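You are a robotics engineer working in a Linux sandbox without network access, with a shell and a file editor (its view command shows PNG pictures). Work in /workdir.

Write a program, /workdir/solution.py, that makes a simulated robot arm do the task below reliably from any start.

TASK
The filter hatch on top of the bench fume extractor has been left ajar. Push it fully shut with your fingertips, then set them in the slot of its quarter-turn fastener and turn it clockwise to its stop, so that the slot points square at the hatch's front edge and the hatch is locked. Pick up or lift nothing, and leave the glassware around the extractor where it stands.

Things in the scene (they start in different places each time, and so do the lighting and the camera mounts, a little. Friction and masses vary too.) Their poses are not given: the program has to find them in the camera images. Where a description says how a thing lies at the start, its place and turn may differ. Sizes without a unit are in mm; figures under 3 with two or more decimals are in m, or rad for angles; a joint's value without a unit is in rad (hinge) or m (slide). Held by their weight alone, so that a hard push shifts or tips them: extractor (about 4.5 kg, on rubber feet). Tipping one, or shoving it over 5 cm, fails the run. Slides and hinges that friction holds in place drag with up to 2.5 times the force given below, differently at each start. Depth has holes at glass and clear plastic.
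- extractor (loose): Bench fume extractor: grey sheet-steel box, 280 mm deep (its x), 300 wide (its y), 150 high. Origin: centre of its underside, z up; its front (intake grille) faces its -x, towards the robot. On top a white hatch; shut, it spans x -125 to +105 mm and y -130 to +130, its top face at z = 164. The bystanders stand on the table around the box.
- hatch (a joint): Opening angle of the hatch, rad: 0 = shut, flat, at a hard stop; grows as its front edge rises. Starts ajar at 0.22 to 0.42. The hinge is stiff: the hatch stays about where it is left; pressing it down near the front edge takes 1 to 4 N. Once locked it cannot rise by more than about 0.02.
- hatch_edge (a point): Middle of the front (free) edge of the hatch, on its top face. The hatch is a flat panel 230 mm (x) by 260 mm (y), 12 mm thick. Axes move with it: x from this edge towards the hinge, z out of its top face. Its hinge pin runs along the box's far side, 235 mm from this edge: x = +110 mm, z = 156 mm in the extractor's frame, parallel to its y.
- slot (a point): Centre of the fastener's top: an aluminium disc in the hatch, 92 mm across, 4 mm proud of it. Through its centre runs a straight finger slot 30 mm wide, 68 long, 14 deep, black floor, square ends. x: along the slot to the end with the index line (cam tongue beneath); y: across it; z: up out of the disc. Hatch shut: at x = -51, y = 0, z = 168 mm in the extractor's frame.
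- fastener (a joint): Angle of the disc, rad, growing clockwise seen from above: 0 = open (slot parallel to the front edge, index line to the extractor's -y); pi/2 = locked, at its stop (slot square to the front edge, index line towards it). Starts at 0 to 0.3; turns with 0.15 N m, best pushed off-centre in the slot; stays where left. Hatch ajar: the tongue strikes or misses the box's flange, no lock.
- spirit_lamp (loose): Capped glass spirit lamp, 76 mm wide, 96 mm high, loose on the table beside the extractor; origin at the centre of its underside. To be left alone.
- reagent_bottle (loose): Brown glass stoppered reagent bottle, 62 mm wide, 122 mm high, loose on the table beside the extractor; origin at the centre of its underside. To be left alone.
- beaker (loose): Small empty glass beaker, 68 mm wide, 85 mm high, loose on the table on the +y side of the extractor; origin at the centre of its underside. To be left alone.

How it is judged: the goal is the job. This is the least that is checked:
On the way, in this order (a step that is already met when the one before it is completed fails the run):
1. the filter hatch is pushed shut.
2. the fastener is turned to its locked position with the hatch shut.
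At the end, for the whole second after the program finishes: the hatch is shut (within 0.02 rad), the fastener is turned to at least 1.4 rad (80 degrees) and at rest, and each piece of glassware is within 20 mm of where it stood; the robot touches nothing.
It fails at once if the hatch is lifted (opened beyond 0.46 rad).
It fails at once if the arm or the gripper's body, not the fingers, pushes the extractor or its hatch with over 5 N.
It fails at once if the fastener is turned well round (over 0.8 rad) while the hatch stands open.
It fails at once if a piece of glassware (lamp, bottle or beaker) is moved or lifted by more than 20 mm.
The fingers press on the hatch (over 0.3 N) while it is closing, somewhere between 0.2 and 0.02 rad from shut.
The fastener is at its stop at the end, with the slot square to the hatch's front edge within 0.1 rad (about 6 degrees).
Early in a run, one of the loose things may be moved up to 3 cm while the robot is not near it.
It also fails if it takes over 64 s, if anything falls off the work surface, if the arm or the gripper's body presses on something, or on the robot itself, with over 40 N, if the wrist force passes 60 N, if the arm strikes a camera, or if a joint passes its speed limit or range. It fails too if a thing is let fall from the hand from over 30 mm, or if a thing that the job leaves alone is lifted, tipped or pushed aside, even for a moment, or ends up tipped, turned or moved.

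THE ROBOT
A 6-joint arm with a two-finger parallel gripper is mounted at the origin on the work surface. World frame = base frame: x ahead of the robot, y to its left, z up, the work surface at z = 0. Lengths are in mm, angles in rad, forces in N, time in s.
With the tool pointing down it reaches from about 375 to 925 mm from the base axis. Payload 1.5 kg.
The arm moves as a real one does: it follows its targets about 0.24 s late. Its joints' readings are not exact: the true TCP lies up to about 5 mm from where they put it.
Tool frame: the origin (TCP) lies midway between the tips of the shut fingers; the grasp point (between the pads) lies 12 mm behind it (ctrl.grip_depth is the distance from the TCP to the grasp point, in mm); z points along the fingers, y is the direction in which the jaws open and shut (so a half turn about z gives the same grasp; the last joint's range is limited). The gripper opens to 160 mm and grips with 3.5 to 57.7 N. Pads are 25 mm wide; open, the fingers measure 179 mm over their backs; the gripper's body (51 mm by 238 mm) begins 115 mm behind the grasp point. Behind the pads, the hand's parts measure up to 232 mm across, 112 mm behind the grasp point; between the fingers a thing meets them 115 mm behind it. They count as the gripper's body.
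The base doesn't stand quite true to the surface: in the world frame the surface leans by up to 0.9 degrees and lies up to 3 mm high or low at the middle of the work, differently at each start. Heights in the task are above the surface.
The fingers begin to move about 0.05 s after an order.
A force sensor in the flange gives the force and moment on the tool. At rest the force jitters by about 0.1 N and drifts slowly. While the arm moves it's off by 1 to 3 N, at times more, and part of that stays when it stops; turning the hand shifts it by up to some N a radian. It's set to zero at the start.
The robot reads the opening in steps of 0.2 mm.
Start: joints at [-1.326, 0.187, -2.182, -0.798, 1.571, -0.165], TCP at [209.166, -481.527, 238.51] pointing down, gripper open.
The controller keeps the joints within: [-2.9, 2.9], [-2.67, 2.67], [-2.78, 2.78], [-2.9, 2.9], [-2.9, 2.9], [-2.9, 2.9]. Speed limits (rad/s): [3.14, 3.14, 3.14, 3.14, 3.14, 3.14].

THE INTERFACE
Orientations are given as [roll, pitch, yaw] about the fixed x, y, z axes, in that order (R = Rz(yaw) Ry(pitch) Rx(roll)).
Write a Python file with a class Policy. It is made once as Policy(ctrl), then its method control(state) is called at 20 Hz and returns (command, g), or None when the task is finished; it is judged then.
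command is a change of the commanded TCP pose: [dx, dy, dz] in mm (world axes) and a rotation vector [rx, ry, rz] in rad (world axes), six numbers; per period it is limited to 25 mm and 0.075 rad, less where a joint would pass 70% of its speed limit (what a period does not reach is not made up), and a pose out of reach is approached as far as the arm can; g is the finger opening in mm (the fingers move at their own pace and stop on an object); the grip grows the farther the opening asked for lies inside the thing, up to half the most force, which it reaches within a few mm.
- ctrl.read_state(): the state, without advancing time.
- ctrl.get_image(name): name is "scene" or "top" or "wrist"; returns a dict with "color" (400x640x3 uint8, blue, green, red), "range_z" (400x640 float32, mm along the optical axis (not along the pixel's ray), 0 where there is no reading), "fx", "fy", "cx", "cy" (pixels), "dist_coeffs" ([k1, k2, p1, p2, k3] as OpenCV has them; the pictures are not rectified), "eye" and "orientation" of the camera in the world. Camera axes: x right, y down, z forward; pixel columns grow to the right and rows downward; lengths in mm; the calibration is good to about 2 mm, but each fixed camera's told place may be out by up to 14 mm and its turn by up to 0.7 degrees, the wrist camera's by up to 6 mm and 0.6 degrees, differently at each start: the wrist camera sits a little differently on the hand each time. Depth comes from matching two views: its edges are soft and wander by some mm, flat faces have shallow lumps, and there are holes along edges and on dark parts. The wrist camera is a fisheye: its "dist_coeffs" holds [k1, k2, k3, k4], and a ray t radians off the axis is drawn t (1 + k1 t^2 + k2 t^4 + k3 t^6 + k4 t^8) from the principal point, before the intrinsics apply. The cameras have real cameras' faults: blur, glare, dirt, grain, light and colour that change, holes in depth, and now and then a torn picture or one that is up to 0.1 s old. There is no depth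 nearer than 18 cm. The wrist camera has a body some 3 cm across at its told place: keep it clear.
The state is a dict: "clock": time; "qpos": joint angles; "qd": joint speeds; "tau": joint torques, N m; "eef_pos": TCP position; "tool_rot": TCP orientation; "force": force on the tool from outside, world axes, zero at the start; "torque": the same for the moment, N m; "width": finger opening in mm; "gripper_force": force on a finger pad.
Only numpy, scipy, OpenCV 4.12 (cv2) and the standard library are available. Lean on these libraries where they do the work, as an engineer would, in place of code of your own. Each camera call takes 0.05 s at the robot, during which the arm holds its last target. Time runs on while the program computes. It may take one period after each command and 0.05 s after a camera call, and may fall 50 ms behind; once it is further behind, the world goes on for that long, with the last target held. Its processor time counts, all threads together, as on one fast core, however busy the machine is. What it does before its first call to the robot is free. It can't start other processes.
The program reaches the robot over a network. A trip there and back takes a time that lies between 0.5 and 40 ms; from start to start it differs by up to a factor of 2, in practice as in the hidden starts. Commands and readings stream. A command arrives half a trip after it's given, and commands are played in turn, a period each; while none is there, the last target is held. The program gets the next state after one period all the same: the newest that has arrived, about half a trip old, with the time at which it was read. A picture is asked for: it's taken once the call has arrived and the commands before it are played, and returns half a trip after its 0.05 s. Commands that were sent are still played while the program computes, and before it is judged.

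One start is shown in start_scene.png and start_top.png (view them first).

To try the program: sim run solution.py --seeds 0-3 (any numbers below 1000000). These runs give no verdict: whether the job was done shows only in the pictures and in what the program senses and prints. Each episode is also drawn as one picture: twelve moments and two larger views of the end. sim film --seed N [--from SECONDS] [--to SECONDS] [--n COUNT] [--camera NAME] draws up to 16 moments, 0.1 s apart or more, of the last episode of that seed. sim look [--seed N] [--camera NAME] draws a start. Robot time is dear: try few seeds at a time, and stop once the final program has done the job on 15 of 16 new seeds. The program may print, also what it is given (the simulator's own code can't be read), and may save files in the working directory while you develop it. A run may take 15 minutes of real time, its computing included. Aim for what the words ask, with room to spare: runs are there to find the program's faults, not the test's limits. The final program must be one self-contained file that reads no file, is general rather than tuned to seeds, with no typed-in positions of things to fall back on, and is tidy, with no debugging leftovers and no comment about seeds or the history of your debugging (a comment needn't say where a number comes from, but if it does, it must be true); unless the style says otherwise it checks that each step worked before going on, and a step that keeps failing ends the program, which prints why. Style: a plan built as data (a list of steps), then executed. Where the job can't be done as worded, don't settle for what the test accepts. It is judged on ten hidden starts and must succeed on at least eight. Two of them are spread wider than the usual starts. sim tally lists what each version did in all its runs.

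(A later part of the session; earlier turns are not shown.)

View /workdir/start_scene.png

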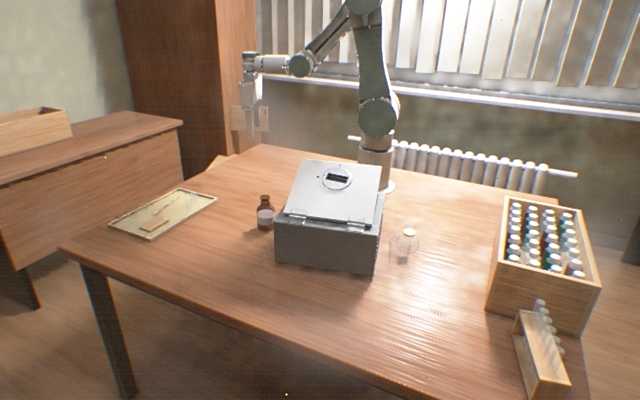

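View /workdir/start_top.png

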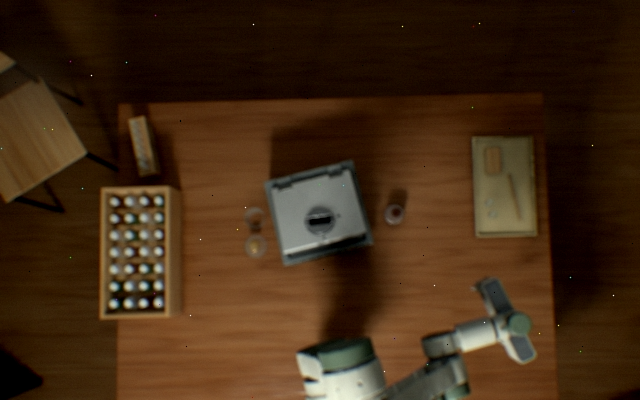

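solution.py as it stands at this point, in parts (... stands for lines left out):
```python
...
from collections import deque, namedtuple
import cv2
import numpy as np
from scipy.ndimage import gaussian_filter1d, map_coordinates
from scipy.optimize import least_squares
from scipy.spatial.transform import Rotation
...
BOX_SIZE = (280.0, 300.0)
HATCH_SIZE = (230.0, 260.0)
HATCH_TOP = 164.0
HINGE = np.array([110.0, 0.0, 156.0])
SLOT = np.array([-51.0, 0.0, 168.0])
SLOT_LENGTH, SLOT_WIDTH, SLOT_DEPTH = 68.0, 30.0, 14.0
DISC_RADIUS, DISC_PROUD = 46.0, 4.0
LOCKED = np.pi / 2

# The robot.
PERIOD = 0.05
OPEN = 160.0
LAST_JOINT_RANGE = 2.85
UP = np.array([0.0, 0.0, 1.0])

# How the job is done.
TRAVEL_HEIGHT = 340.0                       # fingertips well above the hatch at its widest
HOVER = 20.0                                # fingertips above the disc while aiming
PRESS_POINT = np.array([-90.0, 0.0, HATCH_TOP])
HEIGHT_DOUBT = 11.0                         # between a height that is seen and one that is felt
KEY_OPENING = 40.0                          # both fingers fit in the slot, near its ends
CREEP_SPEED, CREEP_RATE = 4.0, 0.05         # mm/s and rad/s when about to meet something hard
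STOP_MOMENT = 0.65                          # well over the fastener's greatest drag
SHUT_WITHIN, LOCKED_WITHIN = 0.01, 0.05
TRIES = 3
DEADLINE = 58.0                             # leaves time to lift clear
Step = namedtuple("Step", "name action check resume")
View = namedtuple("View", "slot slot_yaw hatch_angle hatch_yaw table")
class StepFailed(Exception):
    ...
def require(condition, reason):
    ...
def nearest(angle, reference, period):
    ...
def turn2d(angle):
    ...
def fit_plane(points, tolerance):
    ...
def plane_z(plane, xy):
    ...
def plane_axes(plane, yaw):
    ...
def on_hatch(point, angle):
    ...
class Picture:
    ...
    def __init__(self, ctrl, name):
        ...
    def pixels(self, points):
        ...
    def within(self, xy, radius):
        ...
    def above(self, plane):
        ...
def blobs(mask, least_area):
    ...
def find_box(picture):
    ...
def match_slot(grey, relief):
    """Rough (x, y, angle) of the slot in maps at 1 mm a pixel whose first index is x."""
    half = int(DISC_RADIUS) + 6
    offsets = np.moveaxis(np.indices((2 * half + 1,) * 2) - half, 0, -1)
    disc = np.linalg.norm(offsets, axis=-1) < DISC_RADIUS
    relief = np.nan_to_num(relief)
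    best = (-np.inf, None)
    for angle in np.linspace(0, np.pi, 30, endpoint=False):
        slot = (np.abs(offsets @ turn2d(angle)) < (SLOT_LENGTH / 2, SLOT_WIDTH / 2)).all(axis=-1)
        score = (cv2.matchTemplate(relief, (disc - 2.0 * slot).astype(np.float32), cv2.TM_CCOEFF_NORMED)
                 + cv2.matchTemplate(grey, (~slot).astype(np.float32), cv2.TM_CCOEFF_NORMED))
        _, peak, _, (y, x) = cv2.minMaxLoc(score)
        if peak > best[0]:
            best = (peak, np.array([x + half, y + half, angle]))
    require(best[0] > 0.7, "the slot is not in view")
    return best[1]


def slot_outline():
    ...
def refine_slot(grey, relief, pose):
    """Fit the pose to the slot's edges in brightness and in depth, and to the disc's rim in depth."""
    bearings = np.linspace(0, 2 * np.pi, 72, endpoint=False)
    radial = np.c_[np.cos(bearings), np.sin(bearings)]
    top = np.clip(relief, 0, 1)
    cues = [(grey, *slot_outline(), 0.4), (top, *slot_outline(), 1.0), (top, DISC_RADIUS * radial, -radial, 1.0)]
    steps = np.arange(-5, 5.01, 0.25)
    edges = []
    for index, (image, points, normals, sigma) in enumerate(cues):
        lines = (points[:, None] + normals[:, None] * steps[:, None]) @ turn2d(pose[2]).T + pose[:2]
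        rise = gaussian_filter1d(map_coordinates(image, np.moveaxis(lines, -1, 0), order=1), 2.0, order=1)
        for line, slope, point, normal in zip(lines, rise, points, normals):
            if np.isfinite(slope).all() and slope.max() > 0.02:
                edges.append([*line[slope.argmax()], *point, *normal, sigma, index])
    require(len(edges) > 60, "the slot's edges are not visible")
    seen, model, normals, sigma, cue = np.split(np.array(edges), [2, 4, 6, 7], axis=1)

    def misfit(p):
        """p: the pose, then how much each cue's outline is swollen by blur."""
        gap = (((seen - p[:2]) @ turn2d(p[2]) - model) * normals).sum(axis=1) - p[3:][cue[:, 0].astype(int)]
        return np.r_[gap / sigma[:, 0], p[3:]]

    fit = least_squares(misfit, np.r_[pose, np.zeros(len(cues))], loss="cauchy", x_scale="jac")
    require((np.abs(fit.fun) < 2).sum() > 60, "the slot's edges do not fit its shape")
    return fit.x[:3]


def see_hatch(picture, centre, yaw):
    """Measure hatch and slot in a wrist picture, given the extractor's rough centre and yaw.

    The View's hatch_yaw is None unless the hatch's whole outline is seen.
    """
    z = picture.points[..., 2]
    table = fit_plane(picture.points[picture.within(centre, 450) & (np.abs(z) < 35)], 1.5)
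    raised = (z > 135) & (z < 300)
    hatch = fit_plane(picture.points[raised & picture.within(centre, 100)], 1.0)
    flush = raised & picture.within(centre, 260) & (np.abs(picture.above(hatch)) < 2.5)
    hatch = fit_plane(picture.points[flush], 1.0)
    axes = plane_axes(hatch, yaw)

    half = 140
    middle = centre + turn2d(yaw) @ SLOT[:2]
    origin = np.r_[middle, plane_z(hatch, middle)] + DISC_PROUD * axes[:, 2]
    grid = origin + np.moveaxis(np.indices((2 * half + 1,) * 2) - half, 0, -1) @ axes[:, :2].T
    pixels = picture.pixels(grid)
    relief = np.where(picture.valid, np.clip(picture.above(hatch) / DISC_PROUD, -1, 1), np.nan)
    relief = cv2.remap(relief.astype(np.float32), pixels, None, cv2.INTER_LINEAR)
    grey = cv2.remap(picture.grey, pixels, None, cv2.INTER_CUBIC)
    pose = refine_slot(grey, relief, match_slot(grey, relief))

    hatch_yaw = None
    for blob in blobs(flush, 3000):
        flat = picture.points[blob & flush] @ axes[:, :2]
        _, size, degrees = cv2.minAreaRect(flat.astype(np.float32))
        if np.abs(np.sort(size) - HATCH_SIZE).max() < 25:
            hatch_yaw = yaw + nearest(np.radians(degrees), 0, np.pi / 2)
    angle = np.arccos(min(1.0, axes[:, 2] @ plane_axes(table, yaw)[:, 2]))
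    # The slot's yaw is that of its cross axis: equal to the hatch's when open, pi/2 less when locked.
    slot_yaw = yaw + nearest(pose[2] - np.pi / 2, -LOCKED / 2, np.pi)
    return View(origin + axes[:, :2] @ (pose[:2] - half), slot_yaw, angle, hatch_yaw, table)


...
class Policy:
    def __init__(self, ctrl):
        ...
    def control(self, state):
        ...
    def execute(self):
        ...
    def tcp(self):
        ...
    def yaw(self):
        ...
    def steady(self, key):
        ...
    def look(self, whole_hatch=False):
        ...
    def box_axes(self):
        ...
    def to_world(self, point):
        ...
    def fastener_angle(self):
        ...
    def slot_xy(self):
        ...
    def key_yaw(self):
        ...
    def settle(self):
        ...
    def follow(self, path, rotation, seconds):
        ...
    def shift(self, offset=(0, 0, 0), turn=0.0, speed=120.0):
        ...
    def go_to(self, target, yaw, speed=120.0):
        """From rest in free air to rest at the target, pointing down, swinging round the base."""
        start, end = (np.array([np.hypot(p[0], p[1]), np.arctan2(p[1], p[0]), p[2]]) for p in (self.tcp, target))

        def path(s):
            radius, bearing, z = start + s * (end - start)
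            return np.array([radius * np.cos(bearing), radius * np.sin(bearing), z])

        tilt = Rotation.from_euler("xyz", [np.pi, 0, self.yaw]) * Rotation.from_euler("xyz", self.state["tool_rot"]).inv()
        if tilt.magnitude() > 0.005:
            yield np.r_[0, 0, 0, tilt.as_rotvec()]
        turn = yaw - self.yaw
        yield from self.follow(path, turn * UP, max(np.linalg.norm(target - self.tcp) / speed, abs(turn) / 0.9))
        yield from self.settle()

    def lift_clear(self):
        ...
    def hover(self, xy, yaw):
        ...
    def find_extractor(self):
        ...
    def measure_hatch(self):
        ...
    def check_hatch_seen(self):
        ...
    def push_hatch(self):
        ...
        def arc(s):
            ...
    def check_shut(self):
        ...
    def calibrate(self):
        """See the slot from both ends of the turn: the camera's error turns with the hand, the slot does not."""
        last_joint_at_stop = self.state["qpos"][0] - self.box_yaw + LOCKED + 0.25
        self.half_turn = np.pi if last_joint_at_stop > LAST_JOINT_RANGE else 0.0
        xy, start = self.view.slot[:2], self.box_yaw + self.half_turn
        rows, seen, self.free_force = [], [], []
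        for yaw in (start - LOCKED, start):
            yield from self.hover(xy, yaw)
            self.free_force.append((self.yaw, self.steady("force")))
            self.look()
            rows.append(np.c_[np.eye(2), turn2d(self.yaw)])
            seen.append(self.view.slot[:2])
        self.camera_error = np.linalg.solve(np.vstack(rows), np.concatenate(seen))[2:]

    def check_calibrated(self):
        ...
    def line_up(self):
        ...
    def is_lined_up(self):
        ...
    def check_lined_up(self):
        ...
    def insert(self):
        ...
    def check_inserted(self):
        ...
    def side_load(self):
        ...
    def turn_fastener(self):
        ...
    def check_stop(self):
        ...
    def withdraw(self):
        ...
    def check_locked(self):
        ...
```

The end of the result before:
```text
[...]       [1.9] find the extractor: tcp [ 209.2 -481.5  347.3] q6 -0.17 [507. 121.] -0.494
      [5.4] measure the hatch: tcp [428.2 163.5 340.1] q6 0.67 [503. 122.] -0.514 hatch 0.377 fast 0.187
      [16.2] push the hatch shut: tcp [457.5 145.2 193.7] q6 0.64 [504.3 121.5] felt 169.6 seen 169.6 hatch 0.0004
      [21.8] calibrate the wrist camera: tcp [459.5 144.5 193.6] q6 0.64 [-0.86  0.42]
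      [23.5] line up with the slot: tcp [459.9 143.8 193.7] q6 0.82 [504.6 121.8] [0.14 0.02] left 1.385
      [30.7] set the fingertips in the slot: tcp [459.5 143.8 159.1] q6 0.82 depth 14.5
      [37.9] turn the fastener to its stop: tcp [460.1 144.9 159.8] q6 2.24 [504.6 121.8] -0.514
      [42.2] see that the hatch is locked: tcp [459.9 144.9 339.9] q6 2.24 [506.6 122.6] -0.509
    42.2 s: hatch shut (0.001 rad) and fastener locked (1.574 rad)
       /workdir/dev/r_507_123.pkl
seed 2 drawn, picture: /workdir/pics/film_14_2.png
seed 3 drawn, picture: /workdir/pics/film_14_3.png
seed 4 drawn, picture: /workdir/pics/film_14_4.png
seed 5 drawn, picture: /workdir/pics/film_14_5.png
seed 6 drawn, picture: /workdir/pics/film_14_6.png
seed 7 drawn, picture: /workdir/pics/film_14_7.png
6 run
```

```bash
cd /workdir; cat > dev/marg.py <<'E'
import pickle,sys,glob; sys.path.insert(0,'.')
import numpy as np,cv2
src=open('solution.py').read().replace('    require(best[0] > 0.7','    R.append(round(best[0],2))\n    require(best[0] > 0.7').replace('    require((np.abs(fit.fun)','    R.append(int((np.abs(fit.fun) < 2).sum()))\n    require((np.abs(fit.fun)').replace('        if np.abs(np.sort(size) - HATCH','        R.append(np.sort(size).round().tolist())\n        if np.abs(np.sort(size) - HATCH')
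R=[]; exec(src)
class C:
    def __init__(s,im): s.im=im
    def get_image(s,n): return s.im
tiles=[]
for f in sorted(glob.glob('dev/r_*.pkl')):
    log,ims=pickle.load(open(f,'rb')); S=[];N=[];O=[];rng=np.random.default_rng(0);D=[]
    for tag,n,st,im,c,y in ims:
        if n!='wrist': continue
        R.clear()
        try:
            p=Picture(C(im),n); v=see_hatch(p,c,y); S.append(R[0]);N.append(R[1])
            if tag[:3] in('mea','see'): O.append(R[2:])
            if tag[:3]=='mea':
                a=rng.uniform(0,7); w=see_hatch(p,c+65*np.array([np.cos(a),np.sin(a)]),y+rng.choice([-.15,.15])); D.append(round(float(np.linalg.norm(w.slot-v.slot)),1))
        except StepFailed as e: print(f,tag,e)
    tiles.append(im['color'][60:290,190:450])
    print(f,len(S),min(S),min(N),O[0],O[-1],D)
cv2.imwrite('dev/a.png',cv2.resize(np.vstack([np.hstack(tiles[:4]),np.hstack(tiles[4:8])]),None,fx=1.5,fy=1.5))
E
python dev/marg.py
sed 's/^LAST_JOINT_RANGE = 2.85/LAST_JOINT_RANGE = 2.3/' solution.py | cat - dev/tail.py > dev/flip.py; sim run dev/flip.py --seeds 7
python - <<'E'
s=open('solution.py').read().replace("np.concatenate(seen))[2:]","np.concatenate(seen))[2:] + (0 if hasattr(self,'x') else np.array([5.,0])); self.x=1")
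open('dev/miss.py','w').write(s+open('dev/tail.py').read())
E
sim run dev/miss.py --seeds 4
```

View /workdir/dev/a.png

```text
dev/r_507_123.pkl 16 1.76 184 [[235.0, 259.0]] [[236.0, 261.0]] [0.0, 0.0, 0.1, 0.0]
dev/r_511_-166.pkl 16 1.69 140 [[234.0, 260.0]] [[234.0, 261.0]] [0.0, 0.1, 0.1, 0.1]
dev/r_522_110.pkl 14 1.64 178 [[236.0, 260.0]] [[236.0, 259.0]] [0.1, 0.2]
dev/r_550_156.pkl 16 1.65 149 [[234.0, 260.0]] [[236.0, 260.0]] [0.1, 0.1, 0.1, 0.1]
dev/r_569_52.pkl 16 1.62 182 [[234.0, 261.0]] [[234.0, 259.0]] [0.0, 0.1, 0.1, 0.1]
dev/r_605_-84.pkl 16 1.7 151 [[234.0, 259.0]] [[235.0, 261.0]] [0.0, 0.1, 0.1, 0.1]
dev/r_607_47.pkl 14 1.76 148 [[235.0, 260.0]] [[234.0, 260.0]] [0.1, 0.1]
dev/r_625_-3.pkl 16 1.72 159 [[238.0, 260.0]] [[235.0, 259.0]] [0.1, 0.0, 0.1, 0.1]
seed 7: ran (44.02 s, 1.48 s of it while the program computed)
  peaks (forces smoothed over 0.04 s; joint_speed as a share of its limit): {'wrist_N': 16.3, 'joint_speed': 0.43}
  printed:
      [1.9] find the extractor: tcp [ 209.2 -481.5  347.3] q6 -0.17 [507. 121.] -0.494
      [5.4] measure the hatch: tcp [428.2 163.5 340.1] q6 0.67 [503. 122.] -0.513 hatch 0.378 fast 0.188
      [16.4] push the hatch shut: tcp [457.4 145.2 193.7] q6 0.64 [504.3 121.5] felt 169.6 seen 169.6 hatch 0.0005
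      [21.8] calibrate the wrist camera: tcp [459.5 144.5 193.6] q6 -2.50 [-0.88  0.55]
      [23.5] line up with the slot: tcp [459.7 144.4 193.7] q6 -2.32 [507.  119.3] [ 0.23 -0.34] left 1.386
      [30.7] set the fingertips in the slot: tcp [459.5 143.8 159.1] q6 -2.32 depth 14.5
      [37.9] turn the fastener to its stop: tcp [460.2 144.7 159.8] q6 -0.90 [507.  119.3] -0.513
      [42.2] see that the hatch is locked: tcp [460.  144.8 339.9] q6 -0.90 [503.8 118.2] -0.509
    42.2 s: hatch shut (0.001 rad) and fastener locked (1.578 rad)
       /workdir/dev/r_504_118.pkl
seed 7 drawn, picture: /workdir/pics/film_15_7.png
1 run
seed 4: ran (55.04 s, 2.19 s of it while the program computed)
  peaks (forces smoothed over 0.04 s; joint_speed as a share of its limit): {'wrist_N': 14.27, 'joint_speed': 0.43}
  printed:
      [1.9] find the extractor: tcp [ 209.1 -481.5  347.3] q6 -0.17 [616.   6.] -0.359
      [5.2] measure the hatch: tcp [532.   37.9 340.1] q6 0.27 [625.  -3.] -0.345 hatch 0.405 fast 0.054
      [15.2] push the hatch shut: tcp [578.3  14.7 193.4] q6 0.22 [626.1  -3.1] felt 169.2 seen 163.5 hatch 0.0005
      [20.6] calibrate the wrist camera: tcp [579.8  14.3 193.2] q6 0.22 [ 6.02 -0.88]
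      [22.1] line up with the slot: tcp [574.2  17.3 193.2] q6 0.28 [626.   -3.2] [0.23 0.13] left 1.515
      [25.7] set the fingertips in the slot: tcp [574.5  17.4 172.5] q6 0.28 depth 0.8
    25.7 s: could not set the fingertips in the slot: the fingertips are only 0.8 mm below the disc's top
      [33.2] calibrate the wrist camera: tcp [579.7  14.2 193.3] q6 0.22 [ 1.07 -0.79]
      [34.7] line up with the slot: tcp [578.9  15.5 193.2] q6 0.28 [625.9  -3.2] [0.   0.03] left 1.511
      [41.7] set the fingertips in the slot: tcp [578.9  15.6 158.7] q6 0.28 depth 14.5
      [49.0] turn the fastener to its stop: tcp [578.6  15.1 159.4] q6 1.82 [625.9  -3.2] -0.345
      [53.3] see that the hatch is locked: tcp [578.5  15.8 339.9] q6 1.82 [625.   -2.8] -0.343
    53.3 s: hatch shut (0.001 rad) and fastener locked (1.568 rad)
       /workdir/dev/r_625_-3.pkl
seed 4 drawn, picture: /workdir/pics/film_16_4.png
1 run
```

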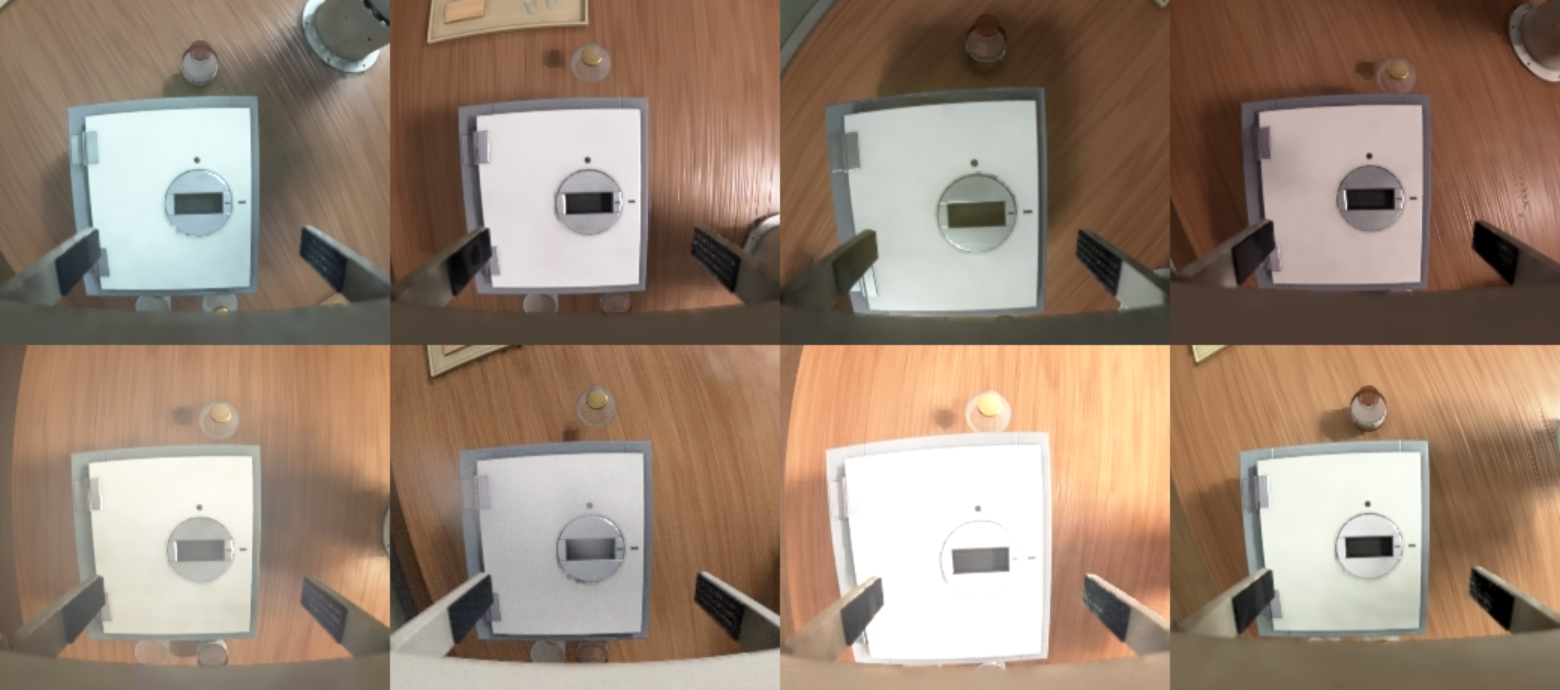

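```bash
cd /workdir; python - <<'E'
s=open('solution.py').read()
a='''        tilt = Rotation.from_euler("xyz", [np.pi, 0, self.yaw]) * Rotation.from_euler("xyz", self.state["tool_rot"]).inv()
'''
b='''        down = Rotation.from_euler("xyz", [np.pi, 0, self.yaw])
        tilt = down * Rotation.from_euler("xyz", self.state["tool_rot"]).inv()
'''
assert a in s
s=s.replace(a,b).replace("hatch_yaw is None unless the hatch's whole outline is seen.","hatch_yaw is None unless an outline of the hatch's size is seen.")
open('solution.py','w').write(s)
E
sed -n '/^class Policy/,$p' solution.py; sim run solution.py --seeds 100-107
```

```text
class Policy:
    def __init__(self, ctrl):
        self.ctrl = ctrl
        self.state = None
        self.history = deque(maxlen=5)
        self.opening = OPEN
        self.centre = self.box_yaw = None   # the extractor on the table
        self.view = None                    # the latest wrist measurement
        self.hatch_z = None                 # TCP height at which the fingers felt the shut hatch
        self.camera_error = np.zeros(2)     # sideways error of the wrist camera, in the hand's frame
        self.half_turn = 0.0                # added to the hand's yaw if the last joint needs the room
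        self.stop_felt = False
        self.turn_left = None               # from the slot's present angle to its stop
        self.free_force = None              # force readings in the air at both ends of the turn
        self.plan = [
            Step("find the extractor", self.find_extractor, None, None),
            Step("measure the hatch", self.measure_hatch, self.check_hatch_seen, None),
            Step("push the hatch shut", self.push_hatch, self.check_shut, "measure the hatch"),
            Step("calibrate the wrist camera", self.calibrate, self.check_calibrated, None),
            Step("line up with the slot", self.line_up, self.check_lined_up, None),
            Step("set the fingertips in the slot", self.insert, self.check_inserted, "calibrate the wrist camera"),
            Step("turn the fastener to its stop", self.turn_fastener, self.check_stop, "line up with the slot"),
            Step("see that the hatch is locked", self.withdraw, self.check_locked, "line up with the slot"),
        ]
        self.commands = self.execute()

    def control(self, state):
        self.state = state
        self.history.append(state)
        command = next(self.commands, None)
        return None if command is None else (command, self.opening)

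    def execute(self):
        """Run the plan. After a failed step, lift clear and go on from the step that it names."""
        names = [step.name for step in self.plan]
        failures = dict.fromkeys(names, 0)
        index = 0
        while index < len(self.plan):
            step = self.plan[index]
            try:
                for command in step.action():
                    require(self.state["clock"] < DEADLINE, "out of time")
                    yield command
                if step.check:
                    step.check()
                index += 1
            except StepFailed as reason:
                failures[step.name] += 1
                print(f"{self.state['clock']:.1f} s: could not {step.name}: {reason}")
                yield from self.lift_clear()
                if failures[step.name] == TRIES or self.state["clock"] > DEADLINE:
                    print(f"Stopped: could not {step.name}: {reason}")
                    return
                index = names.index(step.resume or step.name)
        print(f"{self.state['clock']:.1f} s: hatch shut ({self.view.hatch_angle:.3f} rad) "
              f"and fastener locked ({self.fastener_angle():.3f} rad)")

    # ---- sensing

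    @property
    def tcp(self):
        return np.array(self.state["eef_pos"], float)

    @property
    def yaw(self):
        """The hand's yaw, unwrapped: pointing down, it is the first joint's angle less the last's."""
        joints = self.state["qpos"]
        return nearest(self.state["tool_rot"][2], joints[0] - joints[5], 2 * np.pi)

    def steady(self, key):
        return np.mean([state[key] for state in self.history], axis=0)

    def look(self, whole_hatch=False):
        """Measure with the wrist camera until two pictures agree, and keep their mean."""
        views, reason = [], "the wrist pictures disagree"
        for _ in range(6):
            try:
                view = see_hatch(Picture(self.ctrl, "wrist"), self.centre, self.box_yaw)
                require(view.hatch_yaw is not None or not whole_hatch, "the hatch's outline is not in view")
            except StepFailed as failure:
                reason = str(failure)
                continue
            view = view if whole_hatch else view._replace(hatch_yaw=self.box_yaw)
            for other in views:
                if (np.linalg.norm(view.slot - other.slot) < 1.0 and abs(view.slot_yaw - other.slot_yaw) < 0.025
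                        and abs(view.hatch_yaw - other.hatch_yaw) < 0.025):
                    self.view = View(*((a + b) / 2 for a, b in zip(view, other)))
                    self.box_yaw = self.view.hatch_yaw
                    self.centre = (self.view.slot - self.box_axes() @ on_hatch(SLOT, self.view.hatch_angle))[:2]
                    return
            views.append(view)
        raise StepFailed(reason)

    def box_axes(self):
        return plane_axes(self.view.table, self.box_yaw)

    def to_world(self, point):
        return np.r_[self.centre, plane_z(self.view.table, self.centre)] + self.box_axes() @ point

    def fastener_angle(self):
        return self.box_yaw - self.view.slot_yaw

    def slot_xy(self):
        """The slot's centre as last seen, less the camera's error; the hand must not have turned since."""
        return self.view.slot[:2] - turn2d(self.yaw) @ self.camera_error

    def key_yaw(self):
        """Hand yaw with the jaws along the slot."""
        return self.view.slot_yaw + self.half_turn

    # ---- motion

    def settle(self):
        """Hold until the arm and the fingers are at rest."""
        for tick in range(40):
            yield np.zeros(6)
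            old, new = self.history[0], self.history[-1]
            if (tick >= 8 and np.linalg.norm(np.subtract(new["eef_pos"], old["eef_pos"])) < 0.25
                    and abs(new["qpos"][5] - old["qpos"][5]) < 0.002 and abs(new["width"] - old["width"]) < 0.5):
                return

    def follow(self, path, rotation, seconds):
        """Ease along path(s), s from 0 to 1, while turning by a rotation vector."""
        time = np.linspace(0, 1, int(max(seconds, 0.25) / PERIOD) + 1)
        progress = time * time * (3 - 2 * time)
        for a, b in zip(progress, progress[1:]):
            yield np.r_[path(b) - path(a), rotation * (b - a)]

    def shift(self, offset=(0, 0, 0), turn=0.0, speed=120.0):
        offset = np.asarray(offset, float)
        yield from self.follow(lambda s: s * offset, turn * UP, max(np.linalg.norm(offset) / speed, abs(turn) / 0.8))

    def go_to(self, target, yaw, speed=120.0):
        """From rest in free air to rest at the target, pointing down, swinging round the base."""
        start, end = (np.array([np.hypot(p[0], p[1]), np.arctan2(p[1], p[0]), p[2]]) for p in (self.tcp, target))

        def path(s):
            radius, bearing, z = start + s * (end - start)
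            return np.array([radius * np.cos(bearing), radius * np.sin(bearing), z])

        down = Rotation.from_euler("xyz", [np.pi, 0, self.yaw])
        tilt = down * Rotation.from_euler("xyz", self.state["tool_rot"]).inv()
        if tilt.magnitude() > 0.005:
            yield np.r_[0, 0, 0, tilt.as_rotvec()]
        turn = yaw - self.yaw
        yield from self.follow(path, turn * UP, max(np.linalg.norm(target - self.tcp) / speed, abs(turn) / 0.9))
        yield from self.settle()

    def lift_clear(self):
        """Straight up out of any contact; the fingers open once they are clear of the slot."""
        yield from self.shift(30 * UP, speed=50.0)
        yield from self.settle()
        self.opening = OPEN
        yield from self.settle()

    def hover(self, xy, yaw):
        yield from self.go_to(np.r_[xy, self.hatch_z + DISC_PROUD + HOVER], yaw)

    # ---- steps

    def find_extractor(self):
        yield from self.shift(max(0.0, TRAVEL_HEIGHT - self.tcp[2]) * UP)
        yield from self.settle()
        try:
            self.centre, self.box_yaw = find_box(Picture(self.ctrl, "top"))
        except StepFailed:
            self.centre, self.box_yaw = find_box(Picture(self.ctrl, "scene"))

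    def measure_hatch(self):
        """Look from above the hatch, moving over once more if it is not where it was expected."""
        for _ in range(2):
            expected = self.centre
            xy = expected + turn2d(self.box_yaw) @ PRESS_POINT[:2]
            yield from self.go_to(np.r_[xy, TRAVEL_HEIGHT], self.box_yaw, speed=280.0)
            self.look()
            if np.linalg.norm(self.centre - expected) < 25:
                break
        self.look(whole_hatch=True)

    def check_hatch_seen(self):
        height = self.view.slot[2] - self.to_world(on_hatch(SLOT, self.view.hatch_angle))[2]
        require(abs(height) < 8, f"the slot is {height:.0f} mm off the height that the hatch's angle gives")

    def push_hatch(self):
        """Follow the hatch's arc with the open fingertips, then creep down until its stop pushes back."""
        radius = HINGE[0] - PRESS_POINT[0]
        first, last = self.view.hatch_angle + 25 / radius, HEIGHT_DOUBT / radius

        def arc(s):
            return self.to_world(on_hatch(PRESS_POINT, first + s * (last - first)))

        yield from self.go_to(arc(0), self.box_yaw)
        zero = self.steady("force")
        for command in self.follow(arc, np.zeros(3), (first - last) * radius / 30.0):
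            require(np.linalg.norm(self.state["force"] - zero) < 25, "the hatch is blocked")
            yield command
        pushes = deque(maxlen=20)
        for _ in range(int(2 * HEIGHT_DOUBT / (CREEP_SPEED * PERIOD))):
            pushes.append(self.state["force"][2] - zero[2])
            if pushes[-1] > min(np.median(pushes) + 6, 25):
                break
            yield np.r_[-CREEP_SPEED * PERIOD * UP, 0, 0, 0]
        else:
            raise StepFailed("its stop was not felt")
        self.hatch_z = self.tcp[2]
        yield from self.shift((DISC_PROUD + HOVER) * UP, speed=50.0)
        yield from self.settle()
        yield from self.hover(self.to_world(SLOT)[:2], self.box_yaw)
        self.look()

    def check_shut(self):
        require(self.view.hatch_angle < SHUT_WITHIN, f"it is still {self.view.hatch_angle:.3f} rad open")

    def calibrate(self):
        """See the slot from both ends of the turn: the camera's error turns with the hand, the slot does not."""
        last_joint_at_stop = self.state["qpos"][0] - self.box_yaw + LOCKED + 0.25
        self.half_turn = np.pi if last_joint_at_stop > LAST_JOINT_RANGE else 0.0
        xy, start = self.view.slot[:2], self.box_yaw + self.half_turn
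        rows, seen, self.free_force = [], [], []
        for yaw in (start - LOCKED, start):
            yield from self.hover(xy, yaw)
            self.free_force.append((self.yaw, self.steady("force")))
            self.look()
            rows.append(np.c_[np.eye(2), turn2d(self.yaw)])
            seen.append(self.view.slot[:2])
        self.camera_error = np.linalg.solve(np.vstack(rows), np.concatenate(seen))[2:]

    def check_calibrated(self):
        require(np.linalg.norm(self.camera_error) < 15, "the two views of the slot disagree")

    def line_up(self):
        self.look()
        for _ in range(3):
            yield from self.hover(self.slot_xy(), self.key_yaw())
            self.look()
            if self.is_lined_up():
                break
        self.turn_left = LOCKED - self.fastener_angle()

    def is_lined_up(self):
        return np.linalg.norm(self.slot_xy() - self.tcp[:2]) < 0.8 and abs(self.key_yaw() - self.yaw) < 0.02

    def check_lined_up(self):
        require(self.is_lined_up(), "the hand does not come to rest over the slot")
        self.check_shut()

    def insert(self):
        """Creep into the slot until the fingertips touch something, and ease off it."""
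        self.opening = KEY_OPENING
        rim = self.hatch_z + DISC_PROUD
        yield from self.go_to(np.r_[self.slot_xy(), rim + 4], self.key_yaw(), speed=30.0)
        require(abs(self.state["width"] - KEY_OPENING) < 2, "the fingers did not reach their opening")
        zero = self.steady("force")
        for _ in range(int((SLOT_DEPTH + 10) / (CREEP_SPEED * PERIOD))):
            if self.state["force"][2] - zero[2] > 4:
                break
            yield np.r_[-CREEP_SPEED * PERIOD * UP, 0, 0, 0]
        else:
            raise StepFailed("its floor was not felt")
        yield np.r_[2 * UP, 0, 0, 0]
        yield from self.settle()

    def check_inserted(self):
        depth = self.hatch_z + DISC_PROUD - self.tcp[2]
        require(depth > SLOT_DEPTH / 2, f"the fingertips are only {depth:.1f} mm below the disc's top")

    def side_load(self):
        """Horizontal force on the fingers, less what the sensor read in the air at this point of the turn."""
        (end, at_end), (start, at_start) = self.free_force
        zero = at_start + (at_end - at_start) * (self.yaw - start) / (end - start)
        return (self.state["force"] - zero)[:2]

    def turn_fastener(self):
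        """Turn clockwise by the angle that was seen, then creep through the fingers' play to the stop.

        The hand gives way to a side load, so that both fingers drive the disc and the box is not shoved.
        """
        zero = self.steady("torque")[2]
        sweep = max(self.turn_left, 0.0)
        commands = list(self.follow(lambda s: np.zeros(3), -sweep * UP, sweep / 0.4))
        commands += [np.r_[0, 0, 0, -CREEP_RATE * PERIOD * UP]] * int(0.3 / (CREEP_RATE * PERIOD))
        for command in commands:
            load = self.side_load()
            size = np.linalg.norm(load)
            self.stop_felt = self.state["torque"][2] - zero > STOP_MOMENT
            if self.stop_felt or size > 25:
                break
            give = 0.25 * PERIOD * max(size - 2.0, 0.0) * load / max(size, 1.0)
            yield command + np.r_[give, 0, 0, 0, 0]
        yield from self.shift(turn=0.1)
        yield from self.settle()

    def check_stop(self):
        require(self.stop_felt, "the stop was not felt")

    def withdraw(self):
        yield from self.lift_clear()
        yield from self.go_to(np.r_[self.tcp[:2], TRAVEL_HEIGHT], self.yaw, speed=200.0)
        self.look(whole_hatch=True)

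    def check_locked(self):
        self.check_shut()
        angle = self.fastener_angle()
        require(abs(angle - LOCKED) < LOCKED_WITHIN, f"it stands at {angle:.2f} rad")
seed 100: ran (42.47 s, 1.5 s of it while the program computed)
  peaks (forces smoothed over 0.04 s; joint_speed as a share of its limit): {'wrist_N': 16.07, 'joint_speed': 0.43}
  printed:
    40.8 s: hatch shut (0.001 rad) and fastener locked (1.557 rad)
seed 101: ran (42.28 s, 1.48 s of it while the program computed)
  peaks (forces smoothed over 0.04 s; joint_speed as a share of its limit): {'wrist_N': 16.36, 'joint_speed': 0.43}
  printed:
    40.7 s: hatch shut (0.001 rad) and fastener locked (1.576 rad)
seed 102: ran (41.27 s, 1.57 s of it while the program computed)
  peaks (forces smoothed over 0.04 s; joint_speed as a share of its limit): {'wrist_N': 13.57, 'joint_speed': 0.43}
  printed:
    39.6 s: hatch shut (0.001 rad) and fastener locked (1.578 rad)
seed 103: ran (42.81 s, 1.77 s of it while the program computed)
  peaks (forces smoothed over 0.04 s; joint_speed as a share of its limit): {'wrist_N': 17.97, 'joint_speed': 0.43}
  printed:
    41.1 s: hatch shut (0.002 rad) and fastener locked (1.574 rad)
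seed 104: ran (43.08 s, 1.44 s of it while the program computed)
  peaks (forces smoothed over 0.04 s; joint_speed as a share of its limit): {'wrist_N': 18.07, 'joint_speed': 0.43}
  printed:
    41.4 s: hatch shut (0.001 rad) and fastener locked (1.587 rad)
seed 105: ran (43.99 s, 1.67 s of it while the program computed)
  peaks (forces smoothed over 0.04 s; joint_speed as a share of its limit): {'wrist_N': 15.49, 'joint_speed': 0.43}
  printed:
    42.3 s: hatch shut (0.001 rad) and fastener locked (1.579 rad)
seed 106: ran (42.27 s, 1.52 s of it while the program computed)
  peaks (forces smoothed over 0.04 s; joint_speed as a share of its limit): {'wrist_N': 16.93, 'joint_speed': 0.43}
  printed:
    40.6 s: hatch shut (0.001 rad) and fastener locked (1.574 rad)
seed 107: ran (42.03 s, 1.44 s of it while the program computed)
  peaks (forces smoothed over 0.04 s; joint_speed as a share of its limit): {'wrist_N': 15.1, 'joint_speed': 0.43}
  printed:
    40.4 s: hatch shut (0.001 rad) and fastener locked (1.582 rad)
seed 100 drawn, picture: /workdir/pics/film_24_100.png
seed 101 drawn, picture: /workdir/pics/film_24_101.png
seed 102 drawn, picture: /workdir/pics/film_24_102.png
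seed 103 drawn, picture: /workdir/pics/film_24_103.png
seed 104 drawn, picture: /workdir/pics/film_24_104.png
seed 105 drawn, picture: /workdir/pics/film_24_105.png
seed 106 drawn, picture: /workdir/pics/film_24_106.png
seed 107 drawn, picture: /workdir/pics/film_24_107.png
8 run
```

```bash
cd /workdir; sim run solution.py --seeds 108-115; sim tally; python - <<'E'
import cv2,glob,numpy as np
fs=[sorted(glob.glob(f'pics/film_*_{s}.png'))[-1] for s in range(100,116)]
ims=[cv2.imread(f) for f in fs]
e=[cv2.resize(i[755:965,190:410],None,fx=1.1,fy=1.1) for i in ims]
cv2.imwrite('dev/a.png',np.vstack([np.hstack(e[k:k+4]) for k in range(0,16,4)]))
# first and last scene frames side by side
p=[cv2.resize(np.hstack([i[70:190,80:250],i[520:640,980:1150]]),None,fx=1.3,fy=1.3) for i in ims]
cv2.imwrite('dev/b.png',np.vstack([np.hstack(p[k:k+4]) for k in range(0,16,4)]))
E
```

View /workdir/dev/a.png

View /workdir/dev/b.png

```text
seed 108: ran (41.59 s, 1.51 s of it while the program computed)
  peaks (forces smoothed over 0.04 s; joint_speed as a share of its limit): {'wrist_N': 15.91, 'joint_speed': 0.43}
  printed:
    39.9 s: hatch shut (0.000 rad) and fastener locked (1.576 rad)
seed 109: ran (42.5 s, 1.42 s of it while the program computed)
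  peaks (forces smoothed over 0.04 s; joint_speed as a share of its limit): {'wrist_N': 17.04, 'joint_speed': 0.43}
  printed:
    40.9 s: hatch shut (0.001 rad) and fastener locked (1.578 rad)
seed 110: ran (44.44 s, 1.76 s of it while the program computed)
  peaks (forces smoothed over 0.04 s; joint_speed as a share of its limit): {'wrist_N': 18.05, 'joint_speed': 0.43}
  printed:
    42.8 s: hatch shut (0.001 rad) and fastener locked (1.566 rad)
seed 111: ran (43.58 s, 1.43 s of it while the program computed)
  peaks (forces smoothed over 0.04 s; joint_speed as a share of its limit): {'wrist_N': 14.96, 'joint_speed': 0.43}
  printed:
    42.0 s: hatch shut (0.002 rad) and fastener locked (1.572 rad)
seed 112: ran (44.66 s, 1.73 s of it while the program computed)
  peaks (forces smoothed over 0.04 s; joint_speed as a share of its limit): {'wrist_N': 15.0, 'joint_speed': 0.43}
  printed:
    43.0 s: hatch shut (0.000 rad) and fastener locked (1.584 rad)
seed 113: ran (42.76 s, 1.53 s of it while the program computed)
  peaks (forces smoothed over 0.04 s; joint_speed as a share of its limit): {'wrist_N': 17.21, 'joint_speed': 0.43}
  printed:
    41.1 s: hatch shut (0.001 rad) and fastener locked (1.575 rad)
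seed 114: ran (42.18 s, 1.72 s of it while the program computed)
  peaks (forces smoothed over 0.04 s; joint_speed as a share of its limit): {'wrist_N': 15.6, 'joint_speed': 0.43}
  printed:
    40.5 s: hatch shut (0.002 rad) and fastener locked (1.584 rad)
seed 115: ran (42.07 s, 1.45 s of it while the program computed)
  peaks (forces smoothed over 0.04 s; joint_speed as a share of its limit): {'wrist_N': 15.21, 'joint_speed': 0.43}
  printed:
    40.4 s: hatch shut (0.001 rad) and fastener locked (1.583 rad)
seed 108 drawn, picture: /workdir/pics/film_32_108.png
seed 109 drawn, picture: /workdir/pics/film_32_109.png
seed 110 drawn, picture: /workdir/pics/film_32_110.png
seed 111 drawn, picture: /workdir/pics/film_32_111.png
seed 112 drawn, picture: /workdir/pics/film_32_112.png
seed 113 drawn, picture: /workdir/pics/film_32_113.png
seed 114 drawn, picture: /workdir/pics/film_32_114.png
seed 115 drawn, picture: /workdir/pics/film_32_115.png
8 run
version 1, dev/probe.py: 4 runs, on seeds 0-3; peak wrist force 0 N, highest fall 0 mm, largest shift of a thing to be left alone 0 mm
version 2, dev/probe2.py: 2 runs, on seeds 2-3; peak wrist force 30 N, highest fall 0 mm, largest shift of a thing to be left alone 0 mm
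version 3, dev/trace.py: 2 runs, on seeds 0-1; peak wrist force 19 N, highest fall 0 mm, largest shift of a thing to be left alone 0 mm
version 4, dev/trace.py: 6 runs, on seeds 2-7; peak wrist force 19 N, highest fall 0 mm, largest shift of a thing to be left alone 0 mm
version 5, dev/flip.py: 1 runs, on seeds 7; peak wrist force 16 N, highest fall 0 mm, largest shift of a thing to be left alone 0 mm
version 6, dev/miss.py: 1 runs, on seeds 4; peak wrist force 14 N, highest fall 0 mm, largest shift of a thing to be left alone 0 mm
version 7, solution.py as it stands: 16 runs, on seeds 100-115; peak wrist force 18 N, highest fall 0 mm, largest shift of a thing to be left alone 0 mm
```

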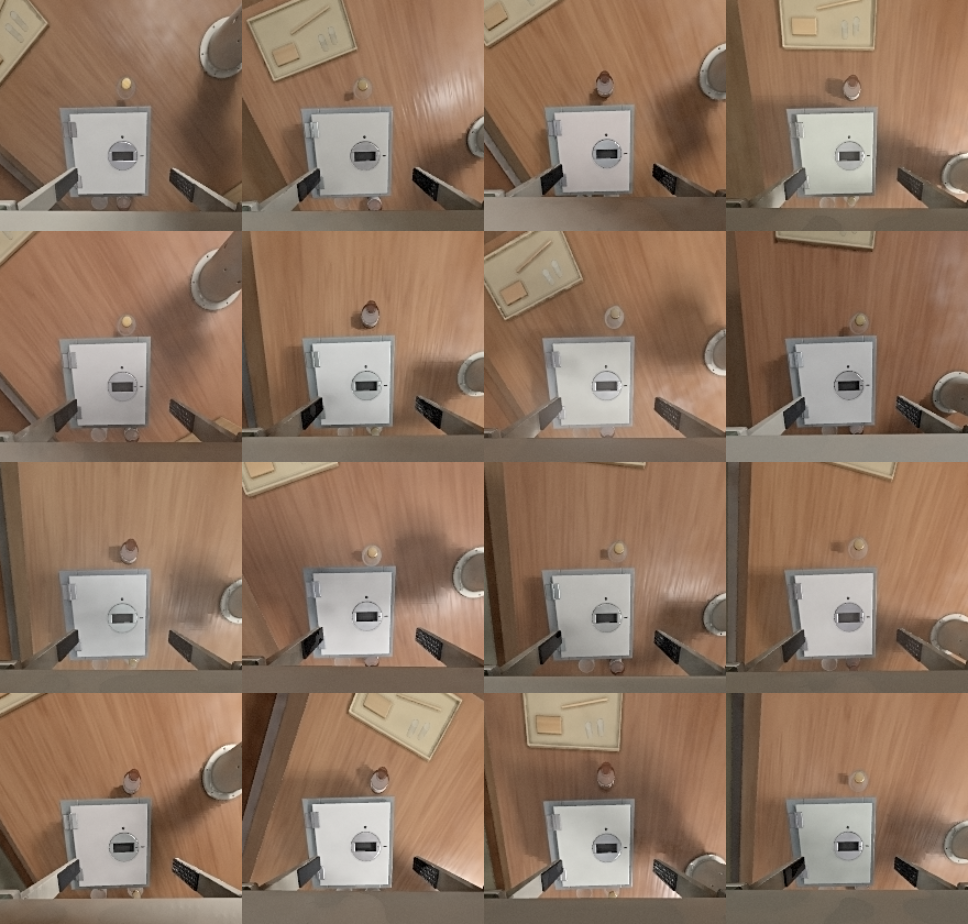

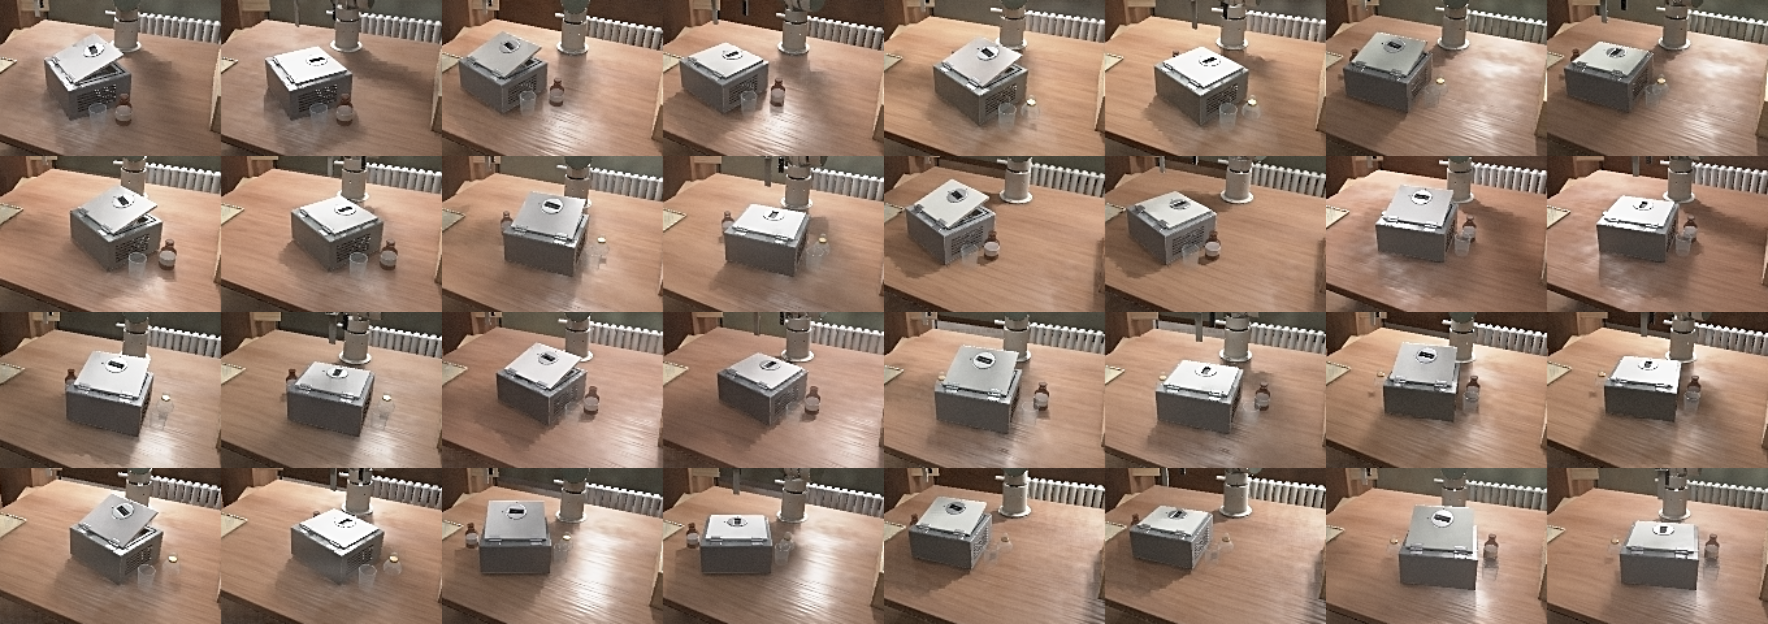

